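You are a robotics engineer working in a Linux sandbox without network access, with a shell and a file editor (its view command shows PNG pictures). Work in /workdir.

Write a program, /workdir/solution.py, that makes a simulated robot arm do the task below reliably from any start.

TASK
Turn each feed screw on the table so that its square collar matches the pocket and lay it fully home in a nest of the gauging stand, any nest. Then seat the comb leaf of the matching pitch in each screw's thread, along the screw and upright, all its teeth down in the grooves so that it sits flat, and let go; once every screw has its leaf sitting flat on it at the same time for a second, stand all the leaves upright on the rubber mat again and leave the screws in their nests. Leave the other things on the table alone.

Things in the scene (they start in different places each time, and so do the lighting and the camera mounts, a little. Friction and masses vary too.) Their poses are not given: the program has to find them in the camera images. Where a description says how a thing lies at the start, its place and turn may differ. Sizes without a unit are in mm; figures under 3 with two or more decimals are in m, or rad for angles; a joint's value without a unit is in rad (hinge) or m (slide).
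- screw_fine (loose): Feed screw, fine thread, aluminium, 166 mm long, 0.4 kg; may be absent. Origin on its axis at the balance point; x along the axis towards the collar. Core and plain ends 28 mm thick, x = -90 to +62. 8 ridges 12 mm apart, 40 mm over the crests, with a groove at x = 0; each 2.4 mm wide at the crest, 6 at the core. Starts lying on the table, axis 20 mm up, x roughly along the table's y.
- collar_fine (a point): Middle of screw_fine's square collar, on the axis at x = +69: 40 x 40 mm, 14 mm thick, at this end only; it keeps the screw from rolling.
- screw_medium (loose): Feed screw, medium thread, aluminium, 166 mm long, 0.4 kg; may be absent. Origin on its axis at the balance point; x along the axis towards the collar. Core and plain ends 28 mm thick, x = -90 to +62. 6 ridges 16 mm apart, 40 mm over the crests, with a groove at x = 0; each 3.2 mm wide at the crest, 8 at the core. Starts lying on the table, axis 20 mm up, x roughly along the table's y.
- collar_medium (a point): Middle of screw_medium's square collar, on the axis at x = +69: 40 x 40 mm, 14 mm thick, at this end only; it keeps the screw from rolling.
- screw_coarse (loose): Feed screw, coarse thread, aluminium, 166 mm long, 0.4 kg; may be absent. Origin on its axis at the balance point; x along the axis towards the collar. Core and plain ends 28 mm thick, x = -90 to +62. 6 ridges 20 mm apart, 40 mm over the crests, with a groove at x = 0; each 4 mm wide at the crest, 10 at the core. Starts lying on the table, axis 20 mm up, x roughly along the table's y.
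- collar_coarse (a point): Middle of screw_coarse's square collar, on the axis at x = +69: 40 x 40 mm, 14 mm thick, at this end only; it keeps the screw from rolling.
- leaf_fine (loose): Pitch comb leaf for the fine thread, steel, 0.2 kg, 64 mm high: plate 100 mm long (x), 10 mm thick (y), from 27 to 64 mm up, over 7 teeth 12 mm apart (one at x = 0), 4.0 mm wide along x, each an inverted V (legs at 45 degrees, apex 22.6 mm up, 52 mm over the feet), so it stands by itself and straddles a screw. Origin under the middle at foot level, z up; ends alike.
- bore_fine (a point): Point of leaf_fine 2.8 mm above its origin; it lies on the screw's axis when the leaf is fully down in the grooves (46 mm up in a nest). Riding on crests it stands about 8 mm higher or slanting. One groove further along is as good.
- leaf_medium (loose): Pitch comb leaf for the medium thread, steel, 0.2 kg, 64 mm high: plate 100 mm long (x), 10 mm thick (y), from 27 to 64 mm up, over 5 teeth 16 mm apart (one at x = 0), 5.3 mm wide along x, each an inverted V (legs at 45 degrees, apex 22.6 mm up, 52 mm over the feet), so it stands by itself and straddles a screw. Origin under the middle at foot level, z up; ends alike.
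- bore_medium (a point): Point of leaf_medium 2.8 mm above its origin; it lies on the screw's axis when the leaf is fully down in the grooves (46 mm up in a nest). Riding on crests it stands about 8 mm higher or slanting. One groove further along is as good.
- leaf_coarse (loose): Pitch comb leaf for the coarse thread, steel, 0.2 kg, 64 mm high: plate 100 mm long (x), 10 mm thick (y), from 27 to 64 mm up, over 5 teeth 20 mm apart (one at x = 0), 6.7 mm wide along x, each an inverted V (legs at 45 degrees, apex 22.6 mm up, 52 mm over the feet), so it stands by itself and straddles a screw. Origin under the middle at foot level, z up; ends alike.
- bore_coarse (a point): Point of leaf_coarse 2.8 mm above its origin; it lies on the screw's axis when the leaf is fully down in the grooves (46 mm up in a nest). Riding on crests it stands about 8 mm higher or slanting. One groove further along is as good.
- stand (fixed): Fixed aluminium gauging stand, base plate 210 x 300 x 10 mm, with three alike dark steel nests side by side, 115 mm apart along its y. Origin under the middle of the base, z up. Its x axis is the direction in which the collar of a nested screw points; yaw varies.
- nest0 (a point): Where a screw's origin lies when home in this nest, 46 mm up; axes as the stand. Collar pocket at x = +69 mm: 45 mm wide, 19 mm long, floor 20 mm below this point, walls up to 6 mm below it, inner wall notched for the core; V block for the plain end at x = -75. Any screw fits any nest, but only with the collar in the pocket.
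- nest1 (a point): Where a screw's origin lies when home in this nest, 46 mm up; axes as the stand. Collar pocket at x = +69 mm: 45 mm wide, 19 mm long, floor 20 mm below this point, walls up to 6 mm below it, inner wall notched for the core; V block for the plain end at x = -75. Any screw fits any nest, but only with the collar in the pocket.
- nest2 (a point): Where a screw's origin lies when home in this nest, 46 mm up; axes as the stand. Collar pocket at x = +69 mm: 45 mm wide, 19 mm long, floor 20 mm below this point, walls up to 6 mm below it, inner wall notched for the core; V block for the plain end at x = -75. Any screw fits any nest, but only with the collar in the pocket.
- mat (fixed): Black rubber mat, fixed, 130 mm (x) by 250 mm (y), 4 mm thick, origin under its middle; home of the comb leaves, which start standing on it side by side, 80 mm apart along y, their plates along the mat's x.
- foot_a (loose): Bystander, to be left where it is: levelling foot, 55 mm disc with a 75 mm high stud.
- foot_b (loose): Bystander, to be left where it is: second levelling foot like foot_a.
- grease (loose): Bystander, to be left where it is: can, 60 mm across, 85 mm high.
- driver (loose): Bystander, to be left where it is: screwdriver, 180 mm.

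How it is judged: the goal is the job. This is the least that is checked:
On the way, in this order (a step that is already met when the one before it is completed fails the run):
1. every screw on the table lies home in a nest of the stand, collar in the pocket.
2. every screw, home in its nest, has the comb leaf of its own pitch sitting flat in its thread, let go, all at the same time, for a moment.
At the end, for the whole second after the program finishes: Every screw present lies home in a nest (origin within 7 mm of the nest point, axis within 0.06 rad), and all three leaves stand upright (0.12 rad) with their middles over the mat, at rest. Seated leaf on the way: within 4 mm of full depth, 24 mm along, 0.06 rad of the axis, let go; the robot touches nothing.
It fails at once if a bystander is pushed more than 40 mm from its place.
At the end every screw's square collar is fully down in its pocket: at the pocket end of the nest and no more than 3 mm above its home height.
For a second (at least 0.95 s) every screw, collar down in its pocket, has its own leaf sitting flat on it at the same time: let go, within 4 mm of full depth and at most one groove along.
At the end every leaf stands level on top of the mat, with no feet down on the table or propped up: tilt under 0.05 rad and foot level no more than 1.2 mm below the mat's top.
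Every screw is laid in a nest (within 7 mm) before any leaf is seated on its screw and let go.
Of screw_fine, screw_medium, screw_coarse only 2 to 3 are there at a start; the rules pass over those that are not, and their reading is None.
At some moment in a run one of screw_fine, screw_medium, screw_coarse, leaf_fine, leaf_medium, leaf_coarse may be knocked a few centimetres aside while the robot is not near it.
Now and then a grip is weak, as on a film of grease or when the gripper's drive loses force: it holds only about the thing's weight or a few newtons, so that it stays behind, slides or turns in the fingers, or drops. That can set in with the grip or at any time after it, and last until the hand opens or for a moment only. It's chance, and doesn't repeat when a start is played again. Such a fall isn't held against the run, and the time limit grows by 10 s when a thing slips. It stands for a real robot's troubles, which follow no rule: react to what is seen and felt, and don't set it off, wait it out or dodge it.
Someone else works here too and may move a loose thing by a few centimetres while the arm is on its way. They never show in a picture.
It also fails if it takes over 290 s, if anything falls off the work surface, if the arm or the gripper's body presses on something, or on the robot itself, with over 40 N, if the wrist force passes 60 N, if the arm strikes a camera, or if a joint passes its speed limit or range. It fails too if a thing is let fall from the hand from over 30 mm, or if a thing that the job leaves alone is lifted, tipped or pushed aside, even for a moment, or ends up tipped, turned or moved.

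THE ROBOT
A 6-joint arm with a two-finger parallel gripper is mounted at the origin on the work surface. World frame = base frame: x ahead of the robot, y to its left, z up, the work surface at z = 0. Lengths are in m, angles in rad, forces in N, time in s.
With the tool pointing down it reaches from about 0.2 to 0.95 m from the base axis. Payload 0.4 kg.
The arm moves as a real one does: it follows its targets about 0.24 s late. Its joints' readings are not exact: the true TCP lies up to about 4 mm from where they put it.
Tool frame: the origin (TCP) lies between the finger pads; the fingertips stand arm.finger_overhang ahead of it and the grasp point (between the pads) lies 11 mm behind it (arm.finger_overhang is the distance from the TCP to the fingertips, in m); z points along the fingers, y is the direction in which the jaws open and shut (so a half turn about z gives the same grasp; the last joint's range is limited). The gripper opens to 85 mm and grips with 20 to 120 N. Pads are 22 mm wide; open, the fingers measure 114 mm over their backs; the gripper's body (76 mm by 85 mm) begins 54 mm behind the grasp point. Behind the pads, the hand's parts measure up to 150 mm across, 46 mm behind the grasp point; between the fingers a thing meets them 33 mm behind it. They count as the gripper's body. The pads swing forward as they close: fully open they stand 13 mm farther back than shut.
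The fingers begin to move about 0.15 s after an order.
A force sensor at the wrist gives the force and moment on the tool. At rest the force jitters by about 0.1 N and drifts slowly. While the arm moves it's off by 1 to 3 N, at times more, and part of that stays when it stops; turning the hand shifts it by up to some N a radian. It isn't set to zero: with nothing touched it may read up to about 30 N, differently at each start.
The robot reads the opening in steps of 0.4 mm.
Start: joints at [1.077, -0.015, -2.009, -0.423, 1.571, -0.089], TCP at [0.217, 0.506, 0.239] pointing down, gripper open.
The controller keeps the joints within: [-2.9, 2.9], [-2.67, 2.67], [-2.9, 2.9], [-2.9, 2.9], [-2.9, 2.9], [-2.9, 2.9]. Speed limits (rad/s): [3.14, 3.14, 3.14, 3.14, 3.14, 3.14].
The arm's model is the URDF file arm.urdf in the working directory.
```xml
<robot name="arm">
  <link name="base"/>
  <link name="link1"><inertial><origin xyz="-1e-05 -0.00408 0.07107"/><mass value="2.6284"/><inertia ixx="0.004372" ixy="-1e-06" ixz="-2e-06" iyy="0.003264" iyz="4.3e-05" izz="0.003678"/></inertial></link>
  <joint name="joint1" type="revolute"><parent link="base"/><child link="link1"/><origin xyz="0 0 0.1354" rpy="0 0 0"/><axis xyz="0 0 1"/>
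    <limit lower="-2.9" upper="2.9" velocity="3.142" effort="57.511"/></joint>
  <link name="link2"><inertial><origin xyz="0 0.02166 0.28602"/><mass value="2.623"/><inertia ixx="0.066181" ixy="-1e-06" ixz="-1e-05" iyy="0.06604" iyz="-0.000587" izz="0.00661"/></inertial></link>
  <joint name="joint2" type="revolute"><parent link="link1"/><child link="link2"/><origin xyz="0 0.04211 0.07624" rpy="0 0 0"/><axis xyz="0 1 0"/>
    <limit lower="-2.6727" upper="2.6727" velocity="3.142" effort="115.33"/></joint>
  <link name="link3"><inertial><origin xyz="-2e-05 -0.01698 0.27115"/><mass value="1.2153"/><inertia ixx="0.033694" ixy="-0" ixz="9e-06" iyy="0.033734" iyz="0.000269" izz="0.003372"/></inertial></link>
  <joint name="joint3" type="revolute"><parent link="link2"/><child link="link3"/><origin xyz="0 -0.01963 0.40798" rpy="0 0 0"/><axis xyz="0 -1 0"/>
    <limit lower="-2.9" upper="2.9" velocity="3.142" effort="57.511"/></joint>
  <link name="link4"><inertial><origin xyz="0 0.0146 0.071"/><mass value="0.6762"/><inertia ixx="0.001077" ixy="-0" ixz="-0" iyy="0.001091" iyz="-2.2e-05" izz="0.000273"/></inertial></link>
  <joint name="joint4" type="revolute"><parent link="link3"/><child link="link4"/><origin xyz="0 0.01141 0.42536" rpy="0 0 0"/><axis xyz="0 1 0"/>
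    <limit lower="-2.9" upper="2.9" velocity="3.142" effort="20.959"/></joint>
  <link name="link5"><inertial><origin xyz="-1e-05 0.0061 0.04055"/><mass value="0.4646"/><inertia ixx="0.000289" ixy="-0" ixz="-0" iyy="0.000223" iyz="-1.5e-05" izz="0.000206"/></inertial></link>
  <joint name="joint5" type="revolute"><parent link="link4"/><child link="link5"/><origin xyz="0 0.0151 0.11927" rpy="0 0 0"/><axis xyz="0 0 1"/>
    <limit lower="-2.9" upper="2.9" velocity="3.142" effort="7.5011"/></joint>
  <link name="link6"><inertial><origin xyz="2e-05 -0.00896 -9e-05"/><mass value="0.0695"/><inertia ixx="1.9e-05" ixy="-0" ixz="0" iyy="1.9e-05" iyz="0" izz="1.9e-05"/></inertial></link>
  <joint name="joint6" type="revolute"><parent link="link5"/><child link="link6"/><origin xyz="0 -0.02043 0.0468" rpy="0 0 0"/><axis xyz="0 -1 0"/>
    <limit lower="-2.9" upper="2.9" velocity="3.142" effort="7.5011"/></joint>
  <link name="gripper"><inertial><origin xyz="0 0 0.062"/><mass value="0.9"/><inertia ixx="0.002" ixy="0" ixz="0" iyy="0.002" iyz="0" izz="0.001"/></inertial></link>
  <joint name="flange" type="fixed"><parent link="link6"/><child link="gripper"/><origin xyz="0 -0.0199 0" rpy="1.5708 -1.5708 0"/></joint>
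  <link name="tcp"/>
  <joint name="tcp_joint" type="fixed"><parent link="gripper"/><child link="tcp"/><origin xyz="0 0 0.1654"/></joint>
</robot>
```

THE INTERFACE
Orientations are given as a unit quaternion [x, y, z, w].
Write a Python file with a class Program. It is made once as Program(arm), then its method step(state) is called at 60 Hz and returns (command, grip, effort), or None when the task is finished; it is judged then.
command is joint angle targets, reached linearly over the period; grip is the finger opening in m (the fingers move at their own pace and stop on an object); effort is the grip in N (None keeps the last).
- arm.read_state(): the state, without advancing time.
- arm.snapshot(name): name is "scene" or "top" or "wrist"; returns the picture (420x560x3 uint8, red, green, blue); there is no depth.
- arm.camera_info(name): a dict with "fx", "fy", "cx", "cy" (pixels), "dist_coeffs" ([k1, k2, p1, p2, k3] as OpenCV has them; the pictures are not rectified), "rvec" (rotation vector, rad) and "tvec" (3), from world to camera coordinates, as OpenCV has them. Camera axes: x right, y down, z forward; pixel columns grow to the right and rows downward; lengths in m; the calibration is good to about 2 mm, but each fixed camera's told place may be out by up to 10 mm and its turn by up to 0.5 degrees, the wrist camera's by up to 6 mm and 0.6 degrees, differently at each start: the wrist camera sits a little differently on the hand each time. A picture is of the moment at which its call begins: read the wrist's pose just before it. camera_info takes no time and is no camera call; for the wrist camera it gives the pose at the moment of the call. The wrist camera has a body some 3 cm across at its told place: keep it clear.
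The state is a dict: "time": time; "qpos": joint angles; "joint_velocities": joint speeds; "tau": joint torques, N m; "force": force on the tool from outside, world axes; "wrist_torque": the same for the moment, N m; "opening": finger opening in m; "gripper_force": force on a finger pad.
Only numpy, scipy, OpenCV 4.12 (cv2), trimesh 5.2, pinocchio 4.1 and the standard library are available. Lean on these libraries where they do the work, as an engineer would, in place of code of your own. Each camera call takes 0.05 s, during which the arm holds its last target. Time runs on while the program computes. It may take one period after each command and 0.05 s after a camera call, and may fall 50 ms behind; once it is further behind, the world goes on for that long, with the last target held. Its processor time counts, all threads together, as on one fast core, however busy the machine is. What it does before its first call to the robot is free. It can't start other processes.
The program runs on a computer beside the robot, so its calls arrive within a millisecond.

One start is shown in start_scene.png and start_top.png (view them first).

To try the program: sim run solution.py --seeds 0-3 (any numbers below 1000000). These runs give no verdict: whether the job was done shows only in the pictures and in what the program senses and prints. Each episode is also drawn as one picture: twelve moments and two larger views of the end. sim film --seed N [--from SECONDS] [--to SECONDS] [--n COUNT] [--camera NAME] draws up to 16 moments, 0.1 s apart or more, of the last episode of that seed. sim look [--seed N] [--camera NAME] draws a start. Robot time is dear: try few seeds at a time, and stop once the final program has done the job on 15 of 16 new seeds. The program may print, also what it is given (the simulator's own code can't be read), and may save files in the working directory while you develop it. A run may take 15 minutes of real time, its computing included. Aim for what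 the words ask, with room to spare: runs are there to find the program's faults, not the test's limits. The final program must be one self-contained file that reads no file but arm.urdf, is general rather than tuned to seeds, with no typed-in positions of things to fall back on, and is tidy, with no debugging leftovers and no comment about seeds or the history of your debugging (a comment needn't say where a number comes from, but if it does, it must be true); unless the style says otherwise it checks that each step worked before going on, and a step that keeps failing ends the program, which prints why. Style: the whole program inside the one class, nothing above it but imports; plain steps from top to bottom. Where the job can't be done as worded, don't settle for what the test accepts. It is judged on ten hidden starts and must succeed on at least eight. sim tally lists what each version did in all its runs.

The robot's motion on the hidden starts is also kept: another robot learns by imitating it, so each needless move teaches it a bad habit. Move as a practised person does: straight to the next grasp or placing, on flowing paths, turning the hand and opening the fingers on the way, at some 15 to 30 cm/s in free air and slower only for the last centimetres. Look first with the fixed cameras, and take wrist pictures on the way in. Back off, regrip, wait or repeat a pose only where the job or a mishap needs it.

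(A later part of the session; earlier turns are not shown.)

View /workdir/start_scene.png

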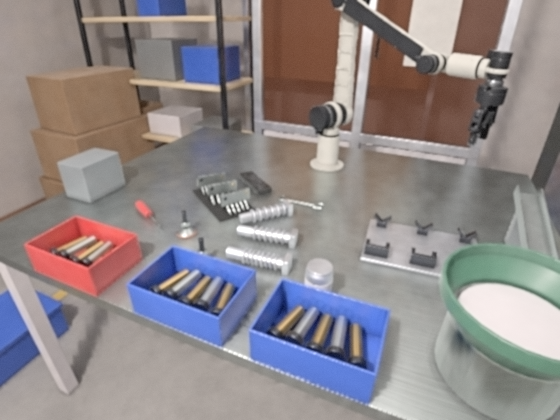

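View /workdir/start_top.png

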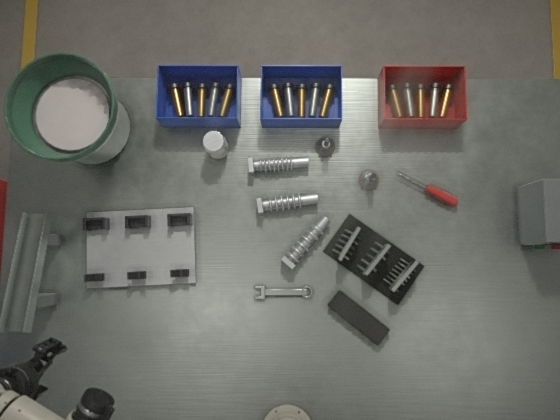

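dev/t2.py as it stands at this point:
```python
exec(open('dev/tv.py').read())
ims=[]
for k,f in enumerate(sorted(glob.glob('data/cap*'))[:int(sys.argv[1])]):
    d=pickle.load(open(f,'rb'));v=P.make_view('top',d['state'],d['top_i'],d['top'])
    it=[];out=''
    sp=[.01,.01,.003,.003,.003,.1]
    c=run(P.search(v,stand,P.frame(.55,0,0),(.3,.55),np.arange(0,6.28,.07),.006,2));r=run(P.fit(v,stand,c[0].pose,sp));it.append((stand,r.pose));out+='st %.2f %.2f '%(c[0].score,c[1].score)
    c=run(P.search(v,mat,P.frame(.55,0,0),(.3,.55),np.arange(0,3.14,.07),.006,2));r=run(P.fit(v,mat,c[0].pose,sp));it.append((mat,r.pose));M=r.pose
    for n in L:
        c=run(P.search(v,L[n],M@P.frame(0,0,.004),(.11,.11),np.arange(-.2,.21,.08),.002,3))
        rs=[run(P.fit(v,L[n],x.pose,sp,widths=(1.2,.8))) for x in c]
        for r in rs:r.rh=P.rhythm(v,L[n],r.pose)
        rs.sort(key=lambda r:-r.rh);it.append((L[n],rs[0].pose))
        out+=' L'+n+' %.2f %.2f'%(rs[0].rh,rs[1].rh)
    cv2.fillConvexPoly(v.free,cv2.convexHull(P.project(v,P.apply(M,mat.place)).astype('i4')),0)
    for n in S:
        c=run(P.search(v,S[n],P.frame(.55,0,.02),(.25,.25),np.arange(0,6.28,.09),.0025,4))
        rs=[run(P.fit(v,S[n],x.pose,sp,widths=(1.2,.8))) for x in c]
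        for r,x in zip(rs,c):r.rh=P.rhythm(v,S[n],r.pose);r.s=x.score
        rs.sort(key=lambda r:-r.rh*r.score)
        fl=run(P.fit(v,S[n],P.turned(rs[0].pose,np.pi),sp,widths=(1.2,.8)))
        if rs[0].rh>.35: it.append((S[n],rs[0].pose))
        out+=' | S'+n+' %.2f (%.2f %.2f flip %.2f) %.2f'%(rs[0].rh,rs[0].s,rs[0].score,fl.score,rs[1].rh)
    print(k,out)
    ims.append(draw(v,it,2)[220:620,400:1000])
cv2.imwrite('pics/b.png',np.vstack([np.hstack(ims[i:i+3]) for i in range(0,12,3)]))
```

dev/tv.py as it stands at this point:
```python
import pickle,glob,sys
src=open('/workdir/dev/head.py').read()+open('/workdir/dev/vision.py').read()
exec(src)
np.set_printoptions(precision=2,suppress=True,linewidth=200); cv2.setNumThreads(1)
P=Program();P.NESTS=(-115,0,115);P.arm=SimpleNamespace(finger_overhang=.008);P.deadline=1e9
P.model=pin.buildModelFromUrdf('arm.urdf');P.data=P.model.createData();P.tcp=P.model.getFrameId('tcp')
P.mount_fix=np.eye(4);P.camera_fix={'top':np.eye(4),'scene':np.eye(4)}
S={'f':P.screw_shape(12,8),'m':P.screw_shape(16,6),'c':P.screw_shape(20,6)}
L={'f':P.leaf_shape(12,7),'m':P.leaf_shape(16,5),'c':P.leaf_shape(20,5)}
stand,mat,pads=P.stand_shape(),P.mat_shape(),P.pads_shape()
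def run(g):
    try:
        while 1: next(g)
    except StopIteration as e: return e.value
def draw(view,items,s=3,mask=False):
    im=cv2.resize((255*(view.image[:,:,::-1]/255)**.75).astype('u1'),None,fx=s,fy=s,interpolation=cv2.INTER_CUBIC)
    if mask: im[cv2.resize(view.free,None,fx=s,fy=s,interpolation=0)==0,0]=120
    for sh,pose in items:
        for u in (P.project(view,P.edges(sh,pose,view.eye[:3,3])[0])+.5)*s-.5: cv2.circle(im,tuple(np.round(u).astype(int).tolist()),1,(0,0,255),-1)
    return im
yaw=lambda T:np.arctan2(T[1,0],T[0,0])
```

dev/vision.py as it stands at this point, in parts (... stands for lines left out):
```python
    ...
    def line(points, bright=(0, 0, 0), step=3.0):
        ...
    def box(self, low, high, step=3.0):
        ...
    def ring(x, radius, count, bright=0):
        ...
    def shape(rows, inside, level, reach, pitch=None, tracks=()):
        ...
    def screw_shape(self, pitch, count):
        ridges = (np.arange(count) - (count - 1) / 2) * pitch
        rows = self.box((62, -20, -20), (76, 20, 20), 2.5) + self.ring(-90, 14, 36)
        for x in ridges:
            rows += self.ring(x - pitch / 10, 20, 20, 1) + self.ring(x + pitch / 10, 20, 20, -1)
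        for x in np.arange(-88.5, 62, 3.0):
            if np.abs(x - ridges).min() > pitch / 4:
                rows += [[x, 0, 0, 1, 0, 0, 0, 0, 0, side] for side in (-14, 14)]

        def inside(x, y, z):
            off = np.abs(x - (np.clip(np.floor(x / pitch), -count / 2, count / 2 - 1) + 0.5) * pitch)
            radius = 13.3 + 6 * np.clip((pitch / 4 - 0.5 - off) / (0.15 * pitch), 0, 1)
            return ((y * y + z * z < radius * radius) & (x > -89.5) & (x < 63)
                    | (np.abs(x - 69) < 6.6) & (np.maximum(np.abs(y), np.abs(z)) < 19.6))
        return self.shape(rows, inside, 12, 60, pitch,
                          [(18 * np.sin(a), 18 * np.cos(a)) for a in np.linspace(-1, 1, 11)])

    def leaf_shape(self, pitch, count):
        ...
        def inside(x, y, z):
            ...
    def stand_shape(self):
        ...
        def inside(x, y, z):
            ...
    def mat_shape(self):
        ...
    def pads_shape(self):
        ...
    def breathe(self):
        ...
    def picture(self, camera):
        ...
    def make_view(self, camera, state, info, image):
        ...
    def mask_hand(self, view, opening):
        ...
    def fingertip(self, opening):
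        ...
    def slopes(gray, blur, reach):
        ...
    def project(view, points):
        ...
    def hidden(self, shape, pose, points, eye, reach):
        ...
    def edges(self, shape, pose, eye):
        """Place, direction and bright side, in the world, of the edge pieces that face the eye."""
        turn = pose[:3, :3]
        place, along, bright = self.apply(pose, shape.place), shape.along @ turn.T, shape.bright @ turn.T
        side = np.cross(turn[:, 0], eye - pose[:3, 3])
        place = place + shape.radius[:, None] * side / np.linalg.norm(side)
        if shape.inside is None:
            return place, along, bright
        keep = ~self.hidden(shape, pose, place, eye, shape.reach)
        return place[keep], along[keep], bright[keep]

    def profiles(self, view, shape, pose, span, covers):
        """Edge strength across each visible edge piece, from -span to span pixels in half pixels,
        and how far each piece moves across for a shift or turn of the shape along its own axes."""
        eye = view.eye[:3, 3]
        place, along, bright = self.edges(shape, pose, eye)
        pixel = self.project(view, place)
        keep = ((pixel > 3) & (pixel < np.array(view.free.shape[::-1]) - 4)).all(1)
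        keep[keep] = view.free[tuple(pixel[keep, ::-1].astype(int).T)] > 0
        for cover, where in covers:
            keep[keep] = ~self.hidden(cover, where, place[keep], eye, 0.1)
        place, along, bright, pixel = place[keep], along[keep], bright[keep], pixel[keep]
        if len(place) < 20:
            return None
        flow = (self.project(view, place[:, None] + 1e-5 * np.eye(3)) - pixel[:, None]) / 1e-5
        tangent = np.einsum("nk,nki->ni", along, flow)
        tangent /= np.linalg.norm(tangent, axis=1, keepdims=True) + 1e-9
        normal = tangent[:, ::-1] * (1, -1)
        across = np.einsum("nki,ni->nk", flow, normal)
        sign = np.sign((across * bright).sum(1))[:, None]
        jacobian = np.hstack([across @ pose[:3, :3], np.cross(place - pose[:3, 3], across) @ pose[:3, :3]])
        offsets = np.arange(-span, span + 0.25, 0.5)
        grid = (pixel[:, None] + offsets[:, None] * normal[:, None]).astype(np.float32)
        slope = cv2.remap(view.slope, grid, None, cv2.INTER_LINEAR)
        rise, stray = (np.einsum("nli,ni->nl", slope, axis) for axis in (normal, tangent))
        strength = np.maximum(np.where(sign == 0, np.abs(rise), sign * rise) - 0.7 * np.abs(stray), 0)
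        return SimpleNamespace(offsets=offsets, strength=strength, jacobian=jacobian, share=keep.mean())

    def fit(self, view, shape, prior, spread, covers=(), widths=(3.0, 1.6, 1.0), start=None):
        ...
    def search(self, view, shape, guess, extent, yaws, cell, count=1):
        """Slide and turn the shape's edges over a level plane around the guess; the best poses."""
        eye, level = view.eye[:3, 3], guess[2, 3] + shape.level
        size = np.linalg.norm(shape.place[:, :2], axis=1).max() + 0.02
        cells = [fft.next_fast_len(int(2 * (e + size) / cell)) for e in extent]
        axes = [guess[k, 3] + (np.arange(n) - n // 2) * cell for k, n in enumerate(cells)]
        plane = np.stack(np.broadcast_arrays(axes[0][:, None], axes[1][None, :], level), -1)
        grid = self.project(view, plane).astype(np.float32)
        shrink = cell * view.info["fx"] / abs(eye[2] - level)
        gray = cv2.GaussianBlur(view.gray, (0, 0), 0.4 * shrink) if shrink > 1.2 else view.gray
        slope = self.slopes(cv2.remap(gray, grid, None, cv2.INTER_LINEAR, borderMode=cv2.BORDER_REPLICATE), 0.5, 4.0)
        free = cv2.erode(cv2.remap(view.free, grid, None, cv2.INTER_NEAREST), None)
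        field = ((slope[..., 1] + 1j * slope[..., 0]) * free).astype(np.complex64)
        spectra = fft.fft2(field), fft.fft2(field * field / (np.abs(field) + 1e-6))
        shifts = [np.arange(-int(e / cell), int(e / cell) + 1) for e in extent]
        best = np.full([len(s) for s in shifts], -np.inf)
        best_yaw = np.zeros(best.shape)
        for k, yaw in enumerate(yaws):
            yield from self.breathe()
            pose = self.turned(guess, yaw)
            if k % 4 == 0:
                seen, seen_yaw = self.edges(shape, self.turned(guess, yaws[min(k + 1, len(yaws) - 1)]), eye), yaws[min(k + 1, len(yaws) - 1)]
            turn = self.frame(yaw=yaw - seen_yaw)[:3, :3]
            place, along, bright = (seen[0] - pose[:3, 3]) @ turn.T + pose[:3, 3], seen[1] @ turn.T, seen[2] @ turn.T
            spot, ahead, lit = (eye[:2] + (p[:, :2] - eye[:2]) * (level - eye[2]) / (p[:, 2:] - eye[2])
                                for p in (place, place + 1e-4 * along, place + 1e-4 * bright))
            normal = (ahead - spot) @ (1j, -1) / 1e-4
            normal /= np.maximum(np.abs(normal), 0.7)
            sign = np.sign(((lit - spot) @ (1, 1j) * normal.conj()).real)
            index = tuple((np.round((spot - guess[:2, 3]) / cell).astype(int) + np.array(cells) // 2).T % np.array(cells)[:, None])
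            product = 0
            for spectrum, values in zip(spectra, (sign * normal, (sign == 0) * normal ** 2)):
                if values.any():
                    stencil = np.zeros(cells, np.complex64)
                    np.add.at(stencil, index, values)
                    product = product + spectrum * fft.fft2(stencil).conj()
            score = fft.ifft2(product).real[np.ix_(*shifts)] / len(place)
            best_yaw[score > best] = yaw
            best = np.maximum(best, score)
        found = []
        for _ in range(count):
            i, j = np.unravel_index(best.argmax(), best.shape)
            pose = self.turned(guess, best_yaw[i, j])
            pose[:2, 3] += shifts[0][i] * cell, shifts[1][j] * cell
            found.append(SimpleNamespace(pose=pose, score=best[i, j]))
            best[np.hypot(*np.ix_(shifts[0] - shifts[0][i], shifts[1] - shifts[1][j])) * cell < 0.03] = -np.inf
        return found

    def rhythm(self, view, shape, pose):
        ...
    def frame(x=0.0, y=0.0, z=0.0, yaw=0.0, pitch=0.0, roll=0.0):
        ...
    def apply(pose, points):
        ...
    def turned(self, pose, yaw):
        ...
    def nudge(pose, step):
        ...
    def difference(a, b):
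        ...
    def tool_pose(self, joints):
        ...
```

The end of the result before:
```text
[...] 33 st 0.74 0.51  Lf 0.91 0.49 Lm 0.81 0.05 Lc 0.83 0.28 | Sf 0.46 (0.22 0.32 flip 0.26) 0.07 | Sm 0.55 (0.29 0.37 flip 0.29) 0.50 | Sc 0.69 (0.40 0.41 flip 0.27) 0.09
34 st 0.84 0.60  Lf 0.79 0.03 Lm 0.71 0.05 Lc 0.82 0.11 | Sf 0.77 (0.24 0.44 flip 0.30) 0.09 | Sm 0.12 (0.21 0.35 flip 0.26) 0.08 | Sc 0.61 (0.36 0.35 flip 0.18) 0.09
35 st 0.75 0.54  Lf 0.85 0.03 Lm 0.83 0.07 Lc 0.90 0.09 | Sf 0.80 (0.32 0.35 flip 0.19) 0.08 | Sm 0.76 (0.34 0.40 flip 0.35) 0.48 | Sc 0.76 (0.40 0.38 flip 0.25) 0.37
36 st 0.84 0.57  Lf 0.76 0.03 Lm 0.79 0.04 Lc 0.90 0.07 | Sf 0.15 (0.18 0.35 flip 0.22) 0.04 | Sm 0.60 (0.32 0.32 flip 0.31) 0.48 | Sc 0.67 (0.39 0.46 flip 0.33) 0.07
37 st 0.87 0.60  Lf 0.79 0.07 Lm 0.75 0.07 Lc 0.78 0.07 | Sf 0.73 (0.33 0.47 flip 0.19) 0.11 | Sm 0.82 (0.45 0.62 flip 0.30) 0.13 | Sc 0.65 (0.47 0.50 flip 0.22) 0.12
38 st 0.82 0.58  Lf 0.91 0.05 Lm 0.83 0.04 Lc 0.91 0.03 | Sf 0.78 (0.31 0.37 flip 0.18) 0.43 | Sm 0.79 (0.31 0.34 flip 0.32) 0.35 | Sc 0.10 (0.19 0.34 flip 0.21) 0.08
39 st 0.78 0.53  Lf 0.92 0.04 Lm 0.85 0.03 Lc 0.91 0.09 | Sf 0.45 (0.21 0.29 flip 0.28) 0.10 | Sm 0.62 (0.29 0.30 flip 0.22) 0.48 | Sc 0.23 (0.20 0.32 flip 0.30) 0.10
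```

```bash
cd /workdir; sed -e "s/    d=pickle.load/    if k not in (3,8,14,24,25,33,39,1,11): continue\n    d=pickle.load/" -e "s/draw(v,it,2)\[220:620,400:1000\]/np.hstack([draw(v,[],3)[400:860,680:1080],draw(v,it,3)[400:860,680:1080]])/" -e "s/ims\[i:i+3\]) for i in range(0,12,3)/ims[i:i+2]) for i in range(0,8,2)/" -e "s/39,1,11/39,11/" -e "s/>.35/>.3/" dev/t2.py > dev/t3.py; python3 dev/t3.py 40 >/dev/null
```

View /workdir/pics/b.png

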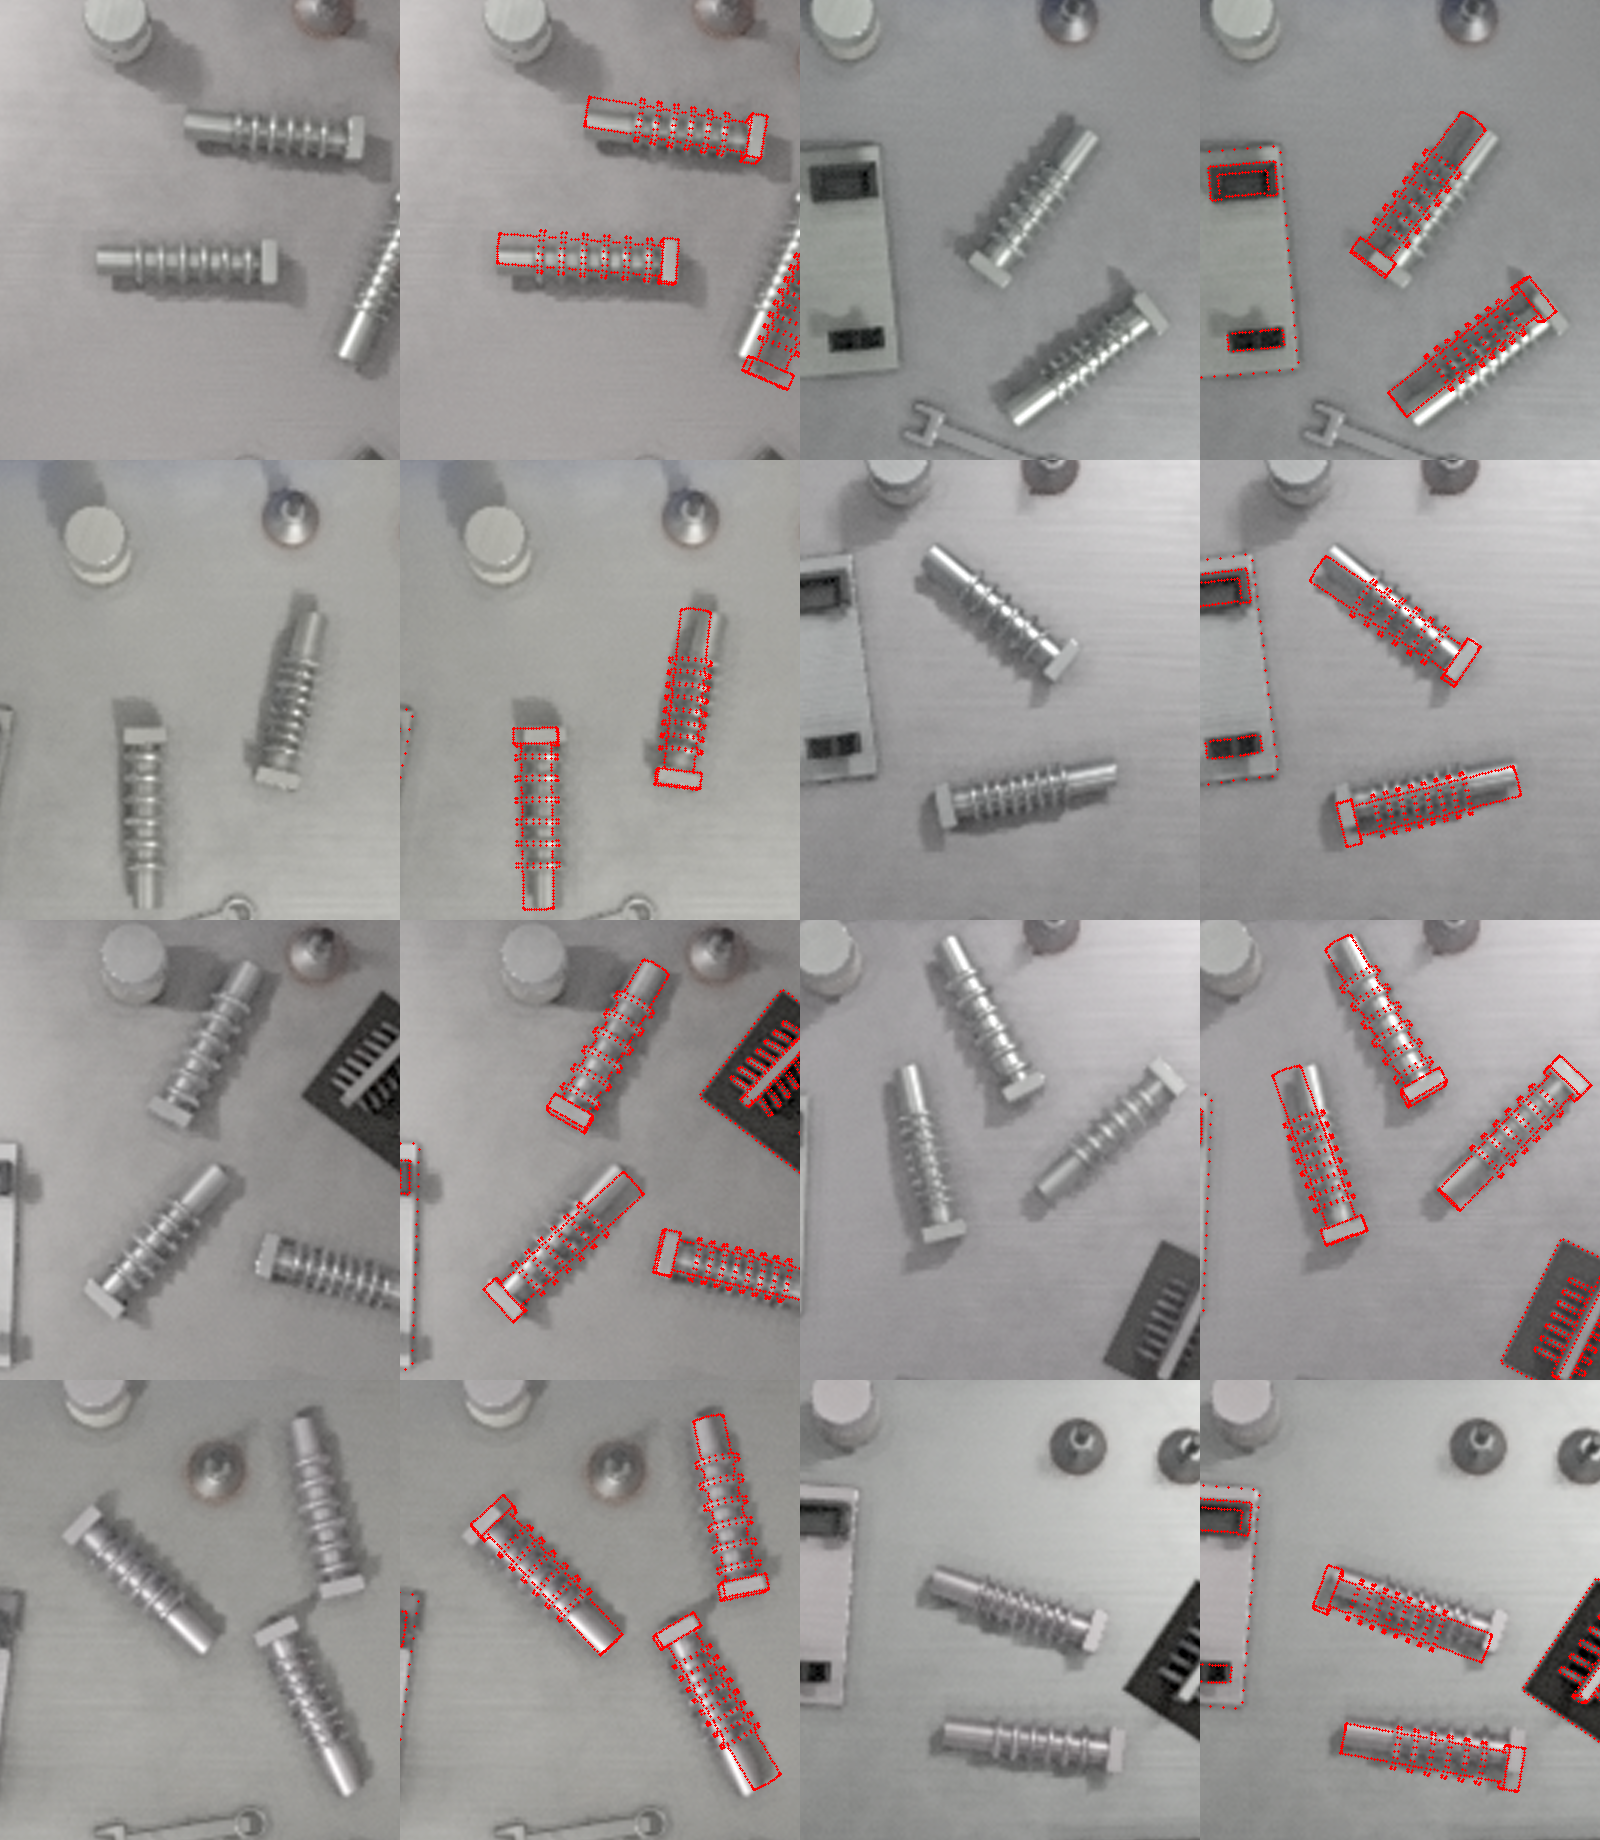

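```bash
cd /workdir; python3 - <<'E'
s=open('dev/vision.py').read()
s=s.replace('''        rows = self.box((62, -20, -20), (76, 20, 20), 2.5) + self.ring(-90, 14, 36)
''','''        rows = self.ring(-90, 14, 36, 0.6)
        for s in (-1, 1):
            rows += self.line([(69 + 7 * s, -20, 20), (69 + 7 * s, 20, 20)], (-0.6 * s, 0, 0), 1.5)
            rows += self.line([(62, 20 * s, 20), (76, 20 * s, 20)], (0, -0.6 * s, 0), 0.8)
            rows += self.line([(62, 20 * s, 20), (62, 20 * s, -20), (76, 20 * s, -20), (76, 20 * s, 20)], step=5.0)
''')
s=s.replace("rows += [[x, 0, 0, 1, 0, 0, 0, 0, 0, side] for side in (-14, 14)]","rows += [[x, 0, 0, 1, 0, 0, 0, -0.6 * s, 0, 14 * s] for s in (-1, 1)]")
s=s.replace("side = np.cross(turn[:, 0], eye - pose[:3, 3])","side = np.cross(eye - pose[:3, 3], turn[:, 0])")
s=s.replace("np.where(sign == 0, np.abs(rise), sign * rise) - 0.7","np.abs(rise) * np.where(sign * rise < 0, doubt, 1) - 0.7")
s=s.replace("        jacobian = np.hstack","        doubt = 1 - np.linalg.norm(bright, axis=1, keepdims=True)\n        jacobian = np.hstack")
a=s.index("            index = tuple(("); b=s.index("                    product = product +")
s=s[:a]+'''            corner, part = np.divmod((spot - guess[:2, 3]) / cell + np.array(cells) // 2, 1)
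            product = 0
            for spectrum, values in zip(spectra, (sign * normal, (sign == 0) * normal ** 2)):
                if values.any():
                    stencil = np.zeros(cells, np.complex64)
                    for side in itertools.product((0, 1), repeat=2):
                        np.add.at(stencil, tuple(((corner.astype(int) + side) % cells).T),
                                  values * (1 - np.abs(part - side)).prod(1))
'''+s[b:]
open('dev/vision.py','w').write(s)
s=open('dev/t2.py').read()
s=s.replace("rs.sort(key=lambda r:-r.rh*r.score)","rs.sort(key=lambda r:-(r.rh>.35)-r.s)").replace("(.25,.25)","(.25,.3)")
s=s.replace("fl=run(P.fit(v,S[n],P.turned(rs[0].pose,np.pi),sp,widths=(1.2,.8)))","fl=run(P.search(v,S[n],P.turned(rs[0].pose,np.pi),(.03,.03),np.arange(-.2,.21,.1),.0025))[0]")
s=s.replace("        out+=' L'+n+' %.2f %.2f'%(rs[0].rh,rs[1].rh)\n","")
open('dev/t2.py','w').write(s)
E
python3 dev/t2.py 40;  sed -e "s/    d=pickle.load/    if k not in (3,8,14,24,25,33,39,11): continue\n    d=pickle.load/" -e "s/draw(v,it,2)\[220:620,400:1000\]/draw(v,it,3)[400:860,680:1130]/" -e "s/ims\[i:i+3\]) for i in range(0,12,3)/ims[i:i+4]) for i in range(0,8,4)/"  dev/t2.py > dev/t3.py; python3 dev/t3.py 40 >/dev/null
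```

View /workdir/pics/b.png

```text
Traceback (most recent call last):
  File "/workdir/dev/t2.py", line 19, in <module>
    rs.sort(key=lambda r:-(r.rh>.35)-r.s)
    ~~~~~~~^^^^^^^^^^^^^^^^^^^^^^^^^^^^^^
  File "/workdir/dev/t2.py", line 19, in <lambda>
    rs.sort(key=lambda r:-(r.rh>.35)-r.s)
                         ^^^^^^^^^^^
TypeError: The numpy boolean negative, the `-` operator, is not supported, use the `~` operator or the logical_not function instead.
Traceback (most recent call last):
  File "/workdir/dev/t3.py", line 20, in <module>
    rs.sort(key=lambda r:-(r.rh>.35)-r.s)
    ~~~~~~~^^^^^^^^^^^^^^^^^^^^^^^^^^^^^^
  File "/workdir/dev/t3.py", line 20, in <lambda>
    rs.sort(key=lambda r:-(r.rh>.35)-r.s)
                         ^^^^^^^^^^^
TypeError: The numpy boolean negative, the `-` operator, is not supported, use the `~` operator or the logical_not function instead.
```

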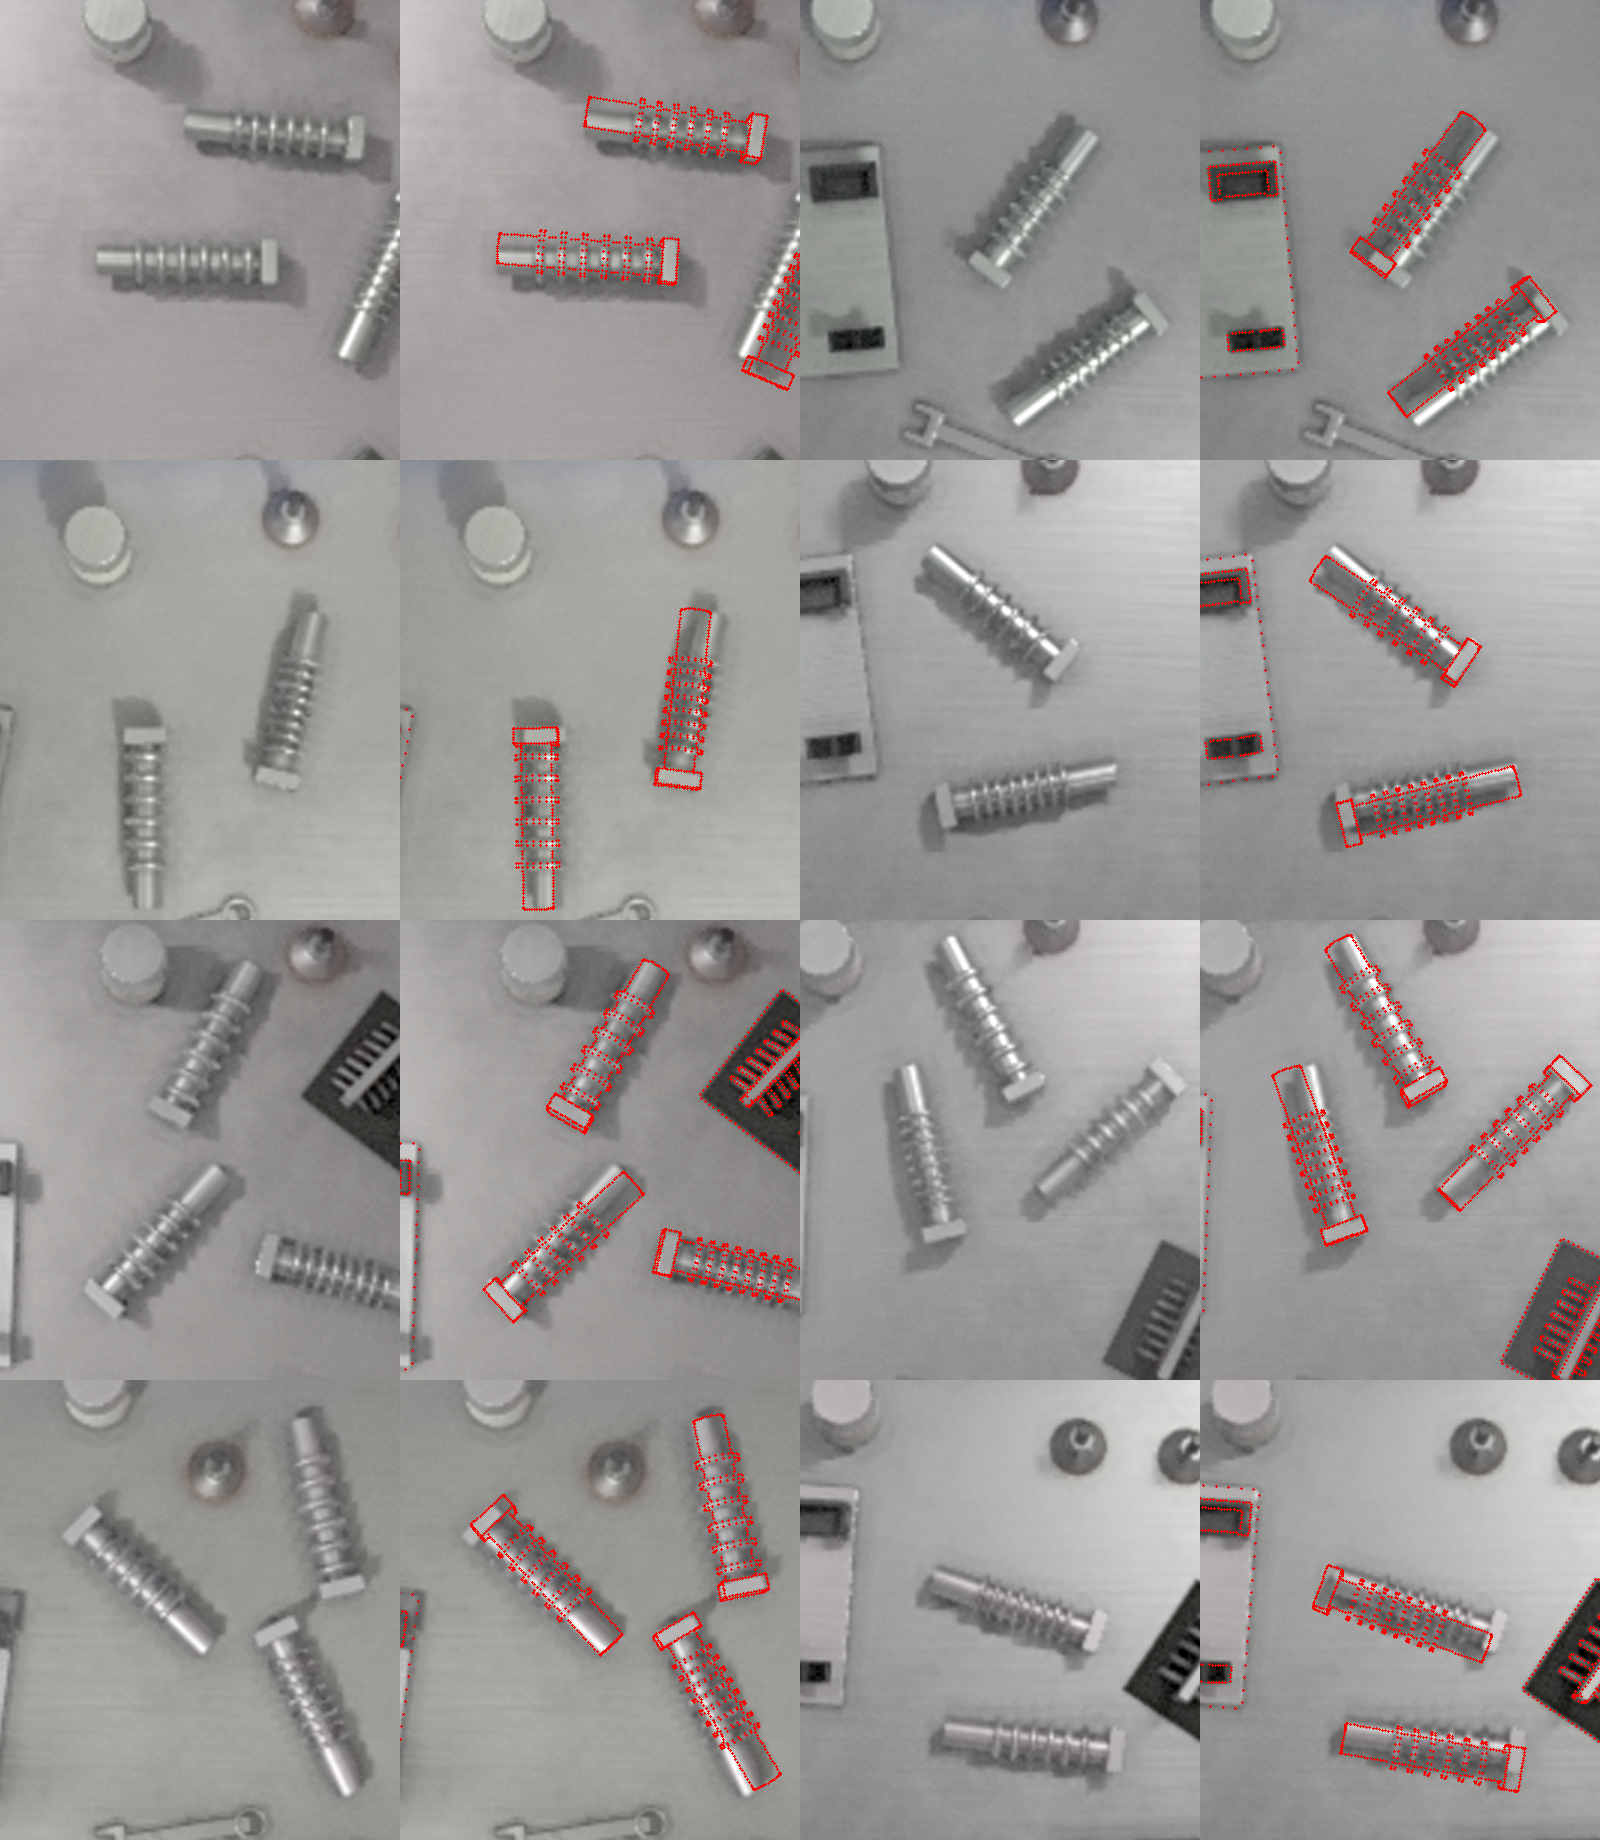

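```bash
cd /workdir; sed -i 's/-(r.rh>.35)/-int(r.rh>.35)/' dev/t2.py dev/t3.py; python3 dev/t2.py 40 | sed 's/st [0-9. ]*//'; python3 dev/t3.py 40 >/dev/null
```

View /workdir/pics/b.png

```text
0 | Sf 0.88 (0.53 0.45 flip 0.31) 0.06 | Sm 0.83 (0.50 0.50 flip 0.26) 0.02 | Sc 0.76 (0.61 0.56 flip 0.24) 0.05
1 | Sf 0.82 (0.33 0.32 flip 0.21) 0.05 | Sm 0.56 (0.41 0.44 flip 0.28) 0.08 | Sc 0.05 (0.37 0.40 flip 0.29) 0.04
2 | Sf 0.05 (0.34 0.35 flip 0.18) 0.02 | Sm 0.74 (0.44 0.41 flip 0.33) 0.05 | Sc 0.64 (0.50 0.47 flip 0.20) 0.07
3 | Sf 0.66 (0.28 0.31 flip 0.20) 0.03 | Sm 0.89 (0.49 0.41 flip 0.20) 0.04 | Sc 0.72 (0.53 0.44 flip 0.19) 0.02
4 | Sf 0.03 (0.29 0.33 flip 0.11) 0.03 | Sm 0.81 (0.38 0.37 flip 0.23) 0.10 | Sc 0.71 (0.41 0.41 flip 0.17) 0.11
5 | Sf 0.77 (0.47 0.47 flip 0.29) 0.03 | Sm 0.87 (0.53 0.43 flip 0.28) 0.06 | Sc 0.77 (0.53 0.44 flip 0.22) 0.07
6 | Sf 0.55 (0.36 0.33 flip 0.18) 0.05 | Sm 0.56 (0.38 0.36 flip 0.21) 0.05 | Sc 0.11 (0.33 0.35 flip 0.16) 0.06
7 | Sf 0.65 (0.34 0.36 flip 0.22) 0.02 | Sm 0.77 (0.38 0.39 flip 0.24) 0.02 | Sc 0.70 (0.51 0.47 flip 0.21) 0.09
8 | Sf 0.74 (0.28 0.31 flip 0.21) 0.06 | Sm 0.73 (0.37 0.41 flip 0.22) 0.09 | Sc 0.05 (0.31 0.34 flip 0.19) 0.14
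9 | Sf 0.82 (0.39 0.36 flip 0.25) 0.09 | Sm 0.90 (0.35 0.35 flip 0.18) 0.07 | Sc 0.08 (0.32 0.36 flip 0.19) 0.32
10 | Sf 0.80 (0.42 0.36 flip 0.24) 0.04 | Sm 0.03 (0.35 0.35 flip 0.16) 0.04 | Sc 0.67 (0.47 0.42 flip 0.17) 0.09
11 | Sf 0.79 (0.33 0.32 flip 0.17) 0.03 | Sm 0.10 (0.27 0.33 flip 0.16) 0.09 | Sc 0.74 (0.38 0.38 flip 0.19) 0.08
12 | Sf 0.74 (0.40 0.39 flip 0.23) 0.05 | Sm 0.04 (0.40 0.37 flip 0.21) 0.10 | Sc 0.81 (0.43 0.47 flip 0.20) 0.08
13 | Sf 0.81 (0.33 0.34 flip 0.19) 0.07 | Sm 0.87 (0.39 0.38 flip 0.18) 0.11 | Sc 0.17 (0.36 0.52 flip 0.28) 0.08
14 | Sf 0.77 (0.33 0.35 flip 0.26) 0.05 | Sm 0.08 (0.28 0.37 flip 0.17) 0.09 | Sc 0.06 (0.28 0.30 flip 0.21) 0.19
15 | Sf 0.75 (0.22 0.28 flip 0.17) 0.07 | Sm 0.39 (0.25 0.25 flip 0.17) 0.11 | Sc 0.59 (0.25 0.27 flip 0.21) 0.12
16 | Sf 0.02 (0.28 0.34 flip 0.14) 0.08 | Sm 0.84 (0.44 0.44 flip 0.22) 0.15 | Sc 0.79 (0.43 0.40 flip 0.18) 0.03
17 | Sf 0.03 (0.34 0.37 flip 0.18) 0.06 | Sm 0.78 (0.47 0.45 flip 0.22) 0.03 | Sc 0.79 (0.54 0.49 flip 0.24) 0.04
18 | Sf 0.71 (0.35 0.33 flip 0.22) 0.05 | Sm 0.65 (0.36 0.36 flip 0.16) 0.07 | Sc 0.67 (0.37 0.40 flip 0.16) 0.11
19 | Sf 0.05 (0.38 0.38 flip 0.19) 0.03 | Sm 0.77 (0.38 0.39 flip 0.25) 0.04 | Sc 0.60 (0.51 0.49 flip 0.21) 0.21
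20 | Sf 0.81 (0.36 0.32 flip 0.16) 0.05 | Sm 0.80 (0.37 0.39 flip 0.18) 0.05 | Sc 0.69 (0.43 0.43 flip 0.18) 0.10
21 | Sf 0.04 (0.26 0.30 flip 0.14) 0.22 | Sm 0.67 (0.35 0.36 flip 0.17) 0.06 | Sc 0.68 (0.36 0.38 flip 0.16) 0.04
22 | Sf 0.73 (0.31 0.39 flip 0.24) 0.04 | Sm 0.04 (0.30 0.30 flip 0.20) 0.06 | Sc 0.66 (0.41 0.37 flip 0.17) 0.05
23 | Sf 0.69 (0.37 0.33 flip 0.17) 0.03 | Sm 0.06 (0.33 0.38 flip 0.13) 0.11 | Sc 0.67 (0.42 0.43 flip 0.16) 0.05
24 | Sf 0.85 (0.38 0.35 flip 0.24) 0.05 | Sm 0.74 (0.40 0.37 flip 0.22) 0.10 | Sc 0.69 (0.44 0.44 flip 0.27) 0.13
25 | Sf 0.69 (0.29 0.32 flip 0.24) 0.03 | Sm 0.93 (0.30 0.31 flip 0.20) 0.12 | Sc 0.68 (0.32 0.39 flip 0.18) 0.13
26 | Sf 0.63 (0.34 0.35 flip 0.21) 0.05 | Sm 0.81 (0.38 0.35 flip 0.27) 0.03 | Sc 0.09 (0.33 0.36 flip 0.21) 0.06
27 | Sf 0.04 (0.26 0.26 flip 0.15) 0.03 | Sm 0.20 (0.30 0.38 flip 0.17) 0.05 | Sc 0.72 (0.39 0.36 flip 0.17) 0.13
28 | Sf 0.74 (0.43 0.41 flip 0.27) 0.03 | Sm 0.85 (0.51 0.41 flip 0.29) 0.05 | Sc 0.04 (0.39 0.36 flip 0.19) 0.02
29 | Sf 0.82 (0.44 0.44 flip 0.23) 0.06 | Sm 0.77 (0.48 0.50 flip 0.29) 0.02 | Sc 0.68 (0.57 0.45 flip 0.22) 0.06
30 | Sf 0.79 (0.31 0.33 flip 0.17) 0.05 | Sm 0.89 (0.35 0.33 flip 0.19) 0.08 | Sc 0.03 (0.28 0.37 flip 0.13) 0.08
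31 | Sf 0.77 (0.33 0.34 flip 0.16) 0.02 | Sm 0.71 (0.38 0.35 flip 0.22) 0.07 | Sc 0.77 (0.39 0.43 flip 0.20) 0.07
32 | Sf 0.84 (0.42 0.40 flip 0.24) 0.03 | Sm 0.80 (0.50 0.47 flip 0.29) 0.12 | Sc 0.76 (0.47 0.44 flip 0.21) 0.04
33 | Sf 0.63 (0.29 0.37 flip 0.20) 0.02 | Sm 0.64 (0.39 0.41 flip 0.18) 0.02 | Sc 0.73 (0.52 0.49 flip 0.19) 0.09
34 | Sf 0.77 (0.41 0.45 flip 0.28) 0.02 | Sm 0.02 (0.45 0.43 flip 0.28) 0.03 | Sc 0.70 (0.53 0.48 flip 0.24) 0.09
35 | Sf 0.80 (0.43 0.36 flip 0.26) 0.08 | Sm 0.75 (0.49 0.45 flip 0.30) 0.03 | Sc 0.76 (0.51 0.46 flip 0.18) 0.04
36 | Sf 0.04 (0.35 0.33 flip 0.16) 0.04 | Sm 0.73 (0.45 0.40 flip 0.22) 0.04 | Sc 0.68 (0.51 0.49 flip 0.20) 0.04
37 | Sf 0.73 (0.49 0.50 flip 0.25) 0.05 | Sm 0.82 (0.70 0.62 flip 0.34) 0.02 | Sc 0.68 (0.60 0.54 flip 0.24) 0.04
38 | Sf 0.75 (0.38 0.34 flip 0.20) 0.03 | Sm 0.75 (0.29 0.37 flip 0.26) 0.04 | Sc 0.04 (0.36 0.33 flip 0.12) 0.09
39 | Sf 0.66 (0.25 0.27 flip 0.13) 0.04 | Sm 0.74 (0.29 0.30 flip 0.20) 0.13 | Sc 0.17 (0.27 0.23 flip 0.19) 0.08
```

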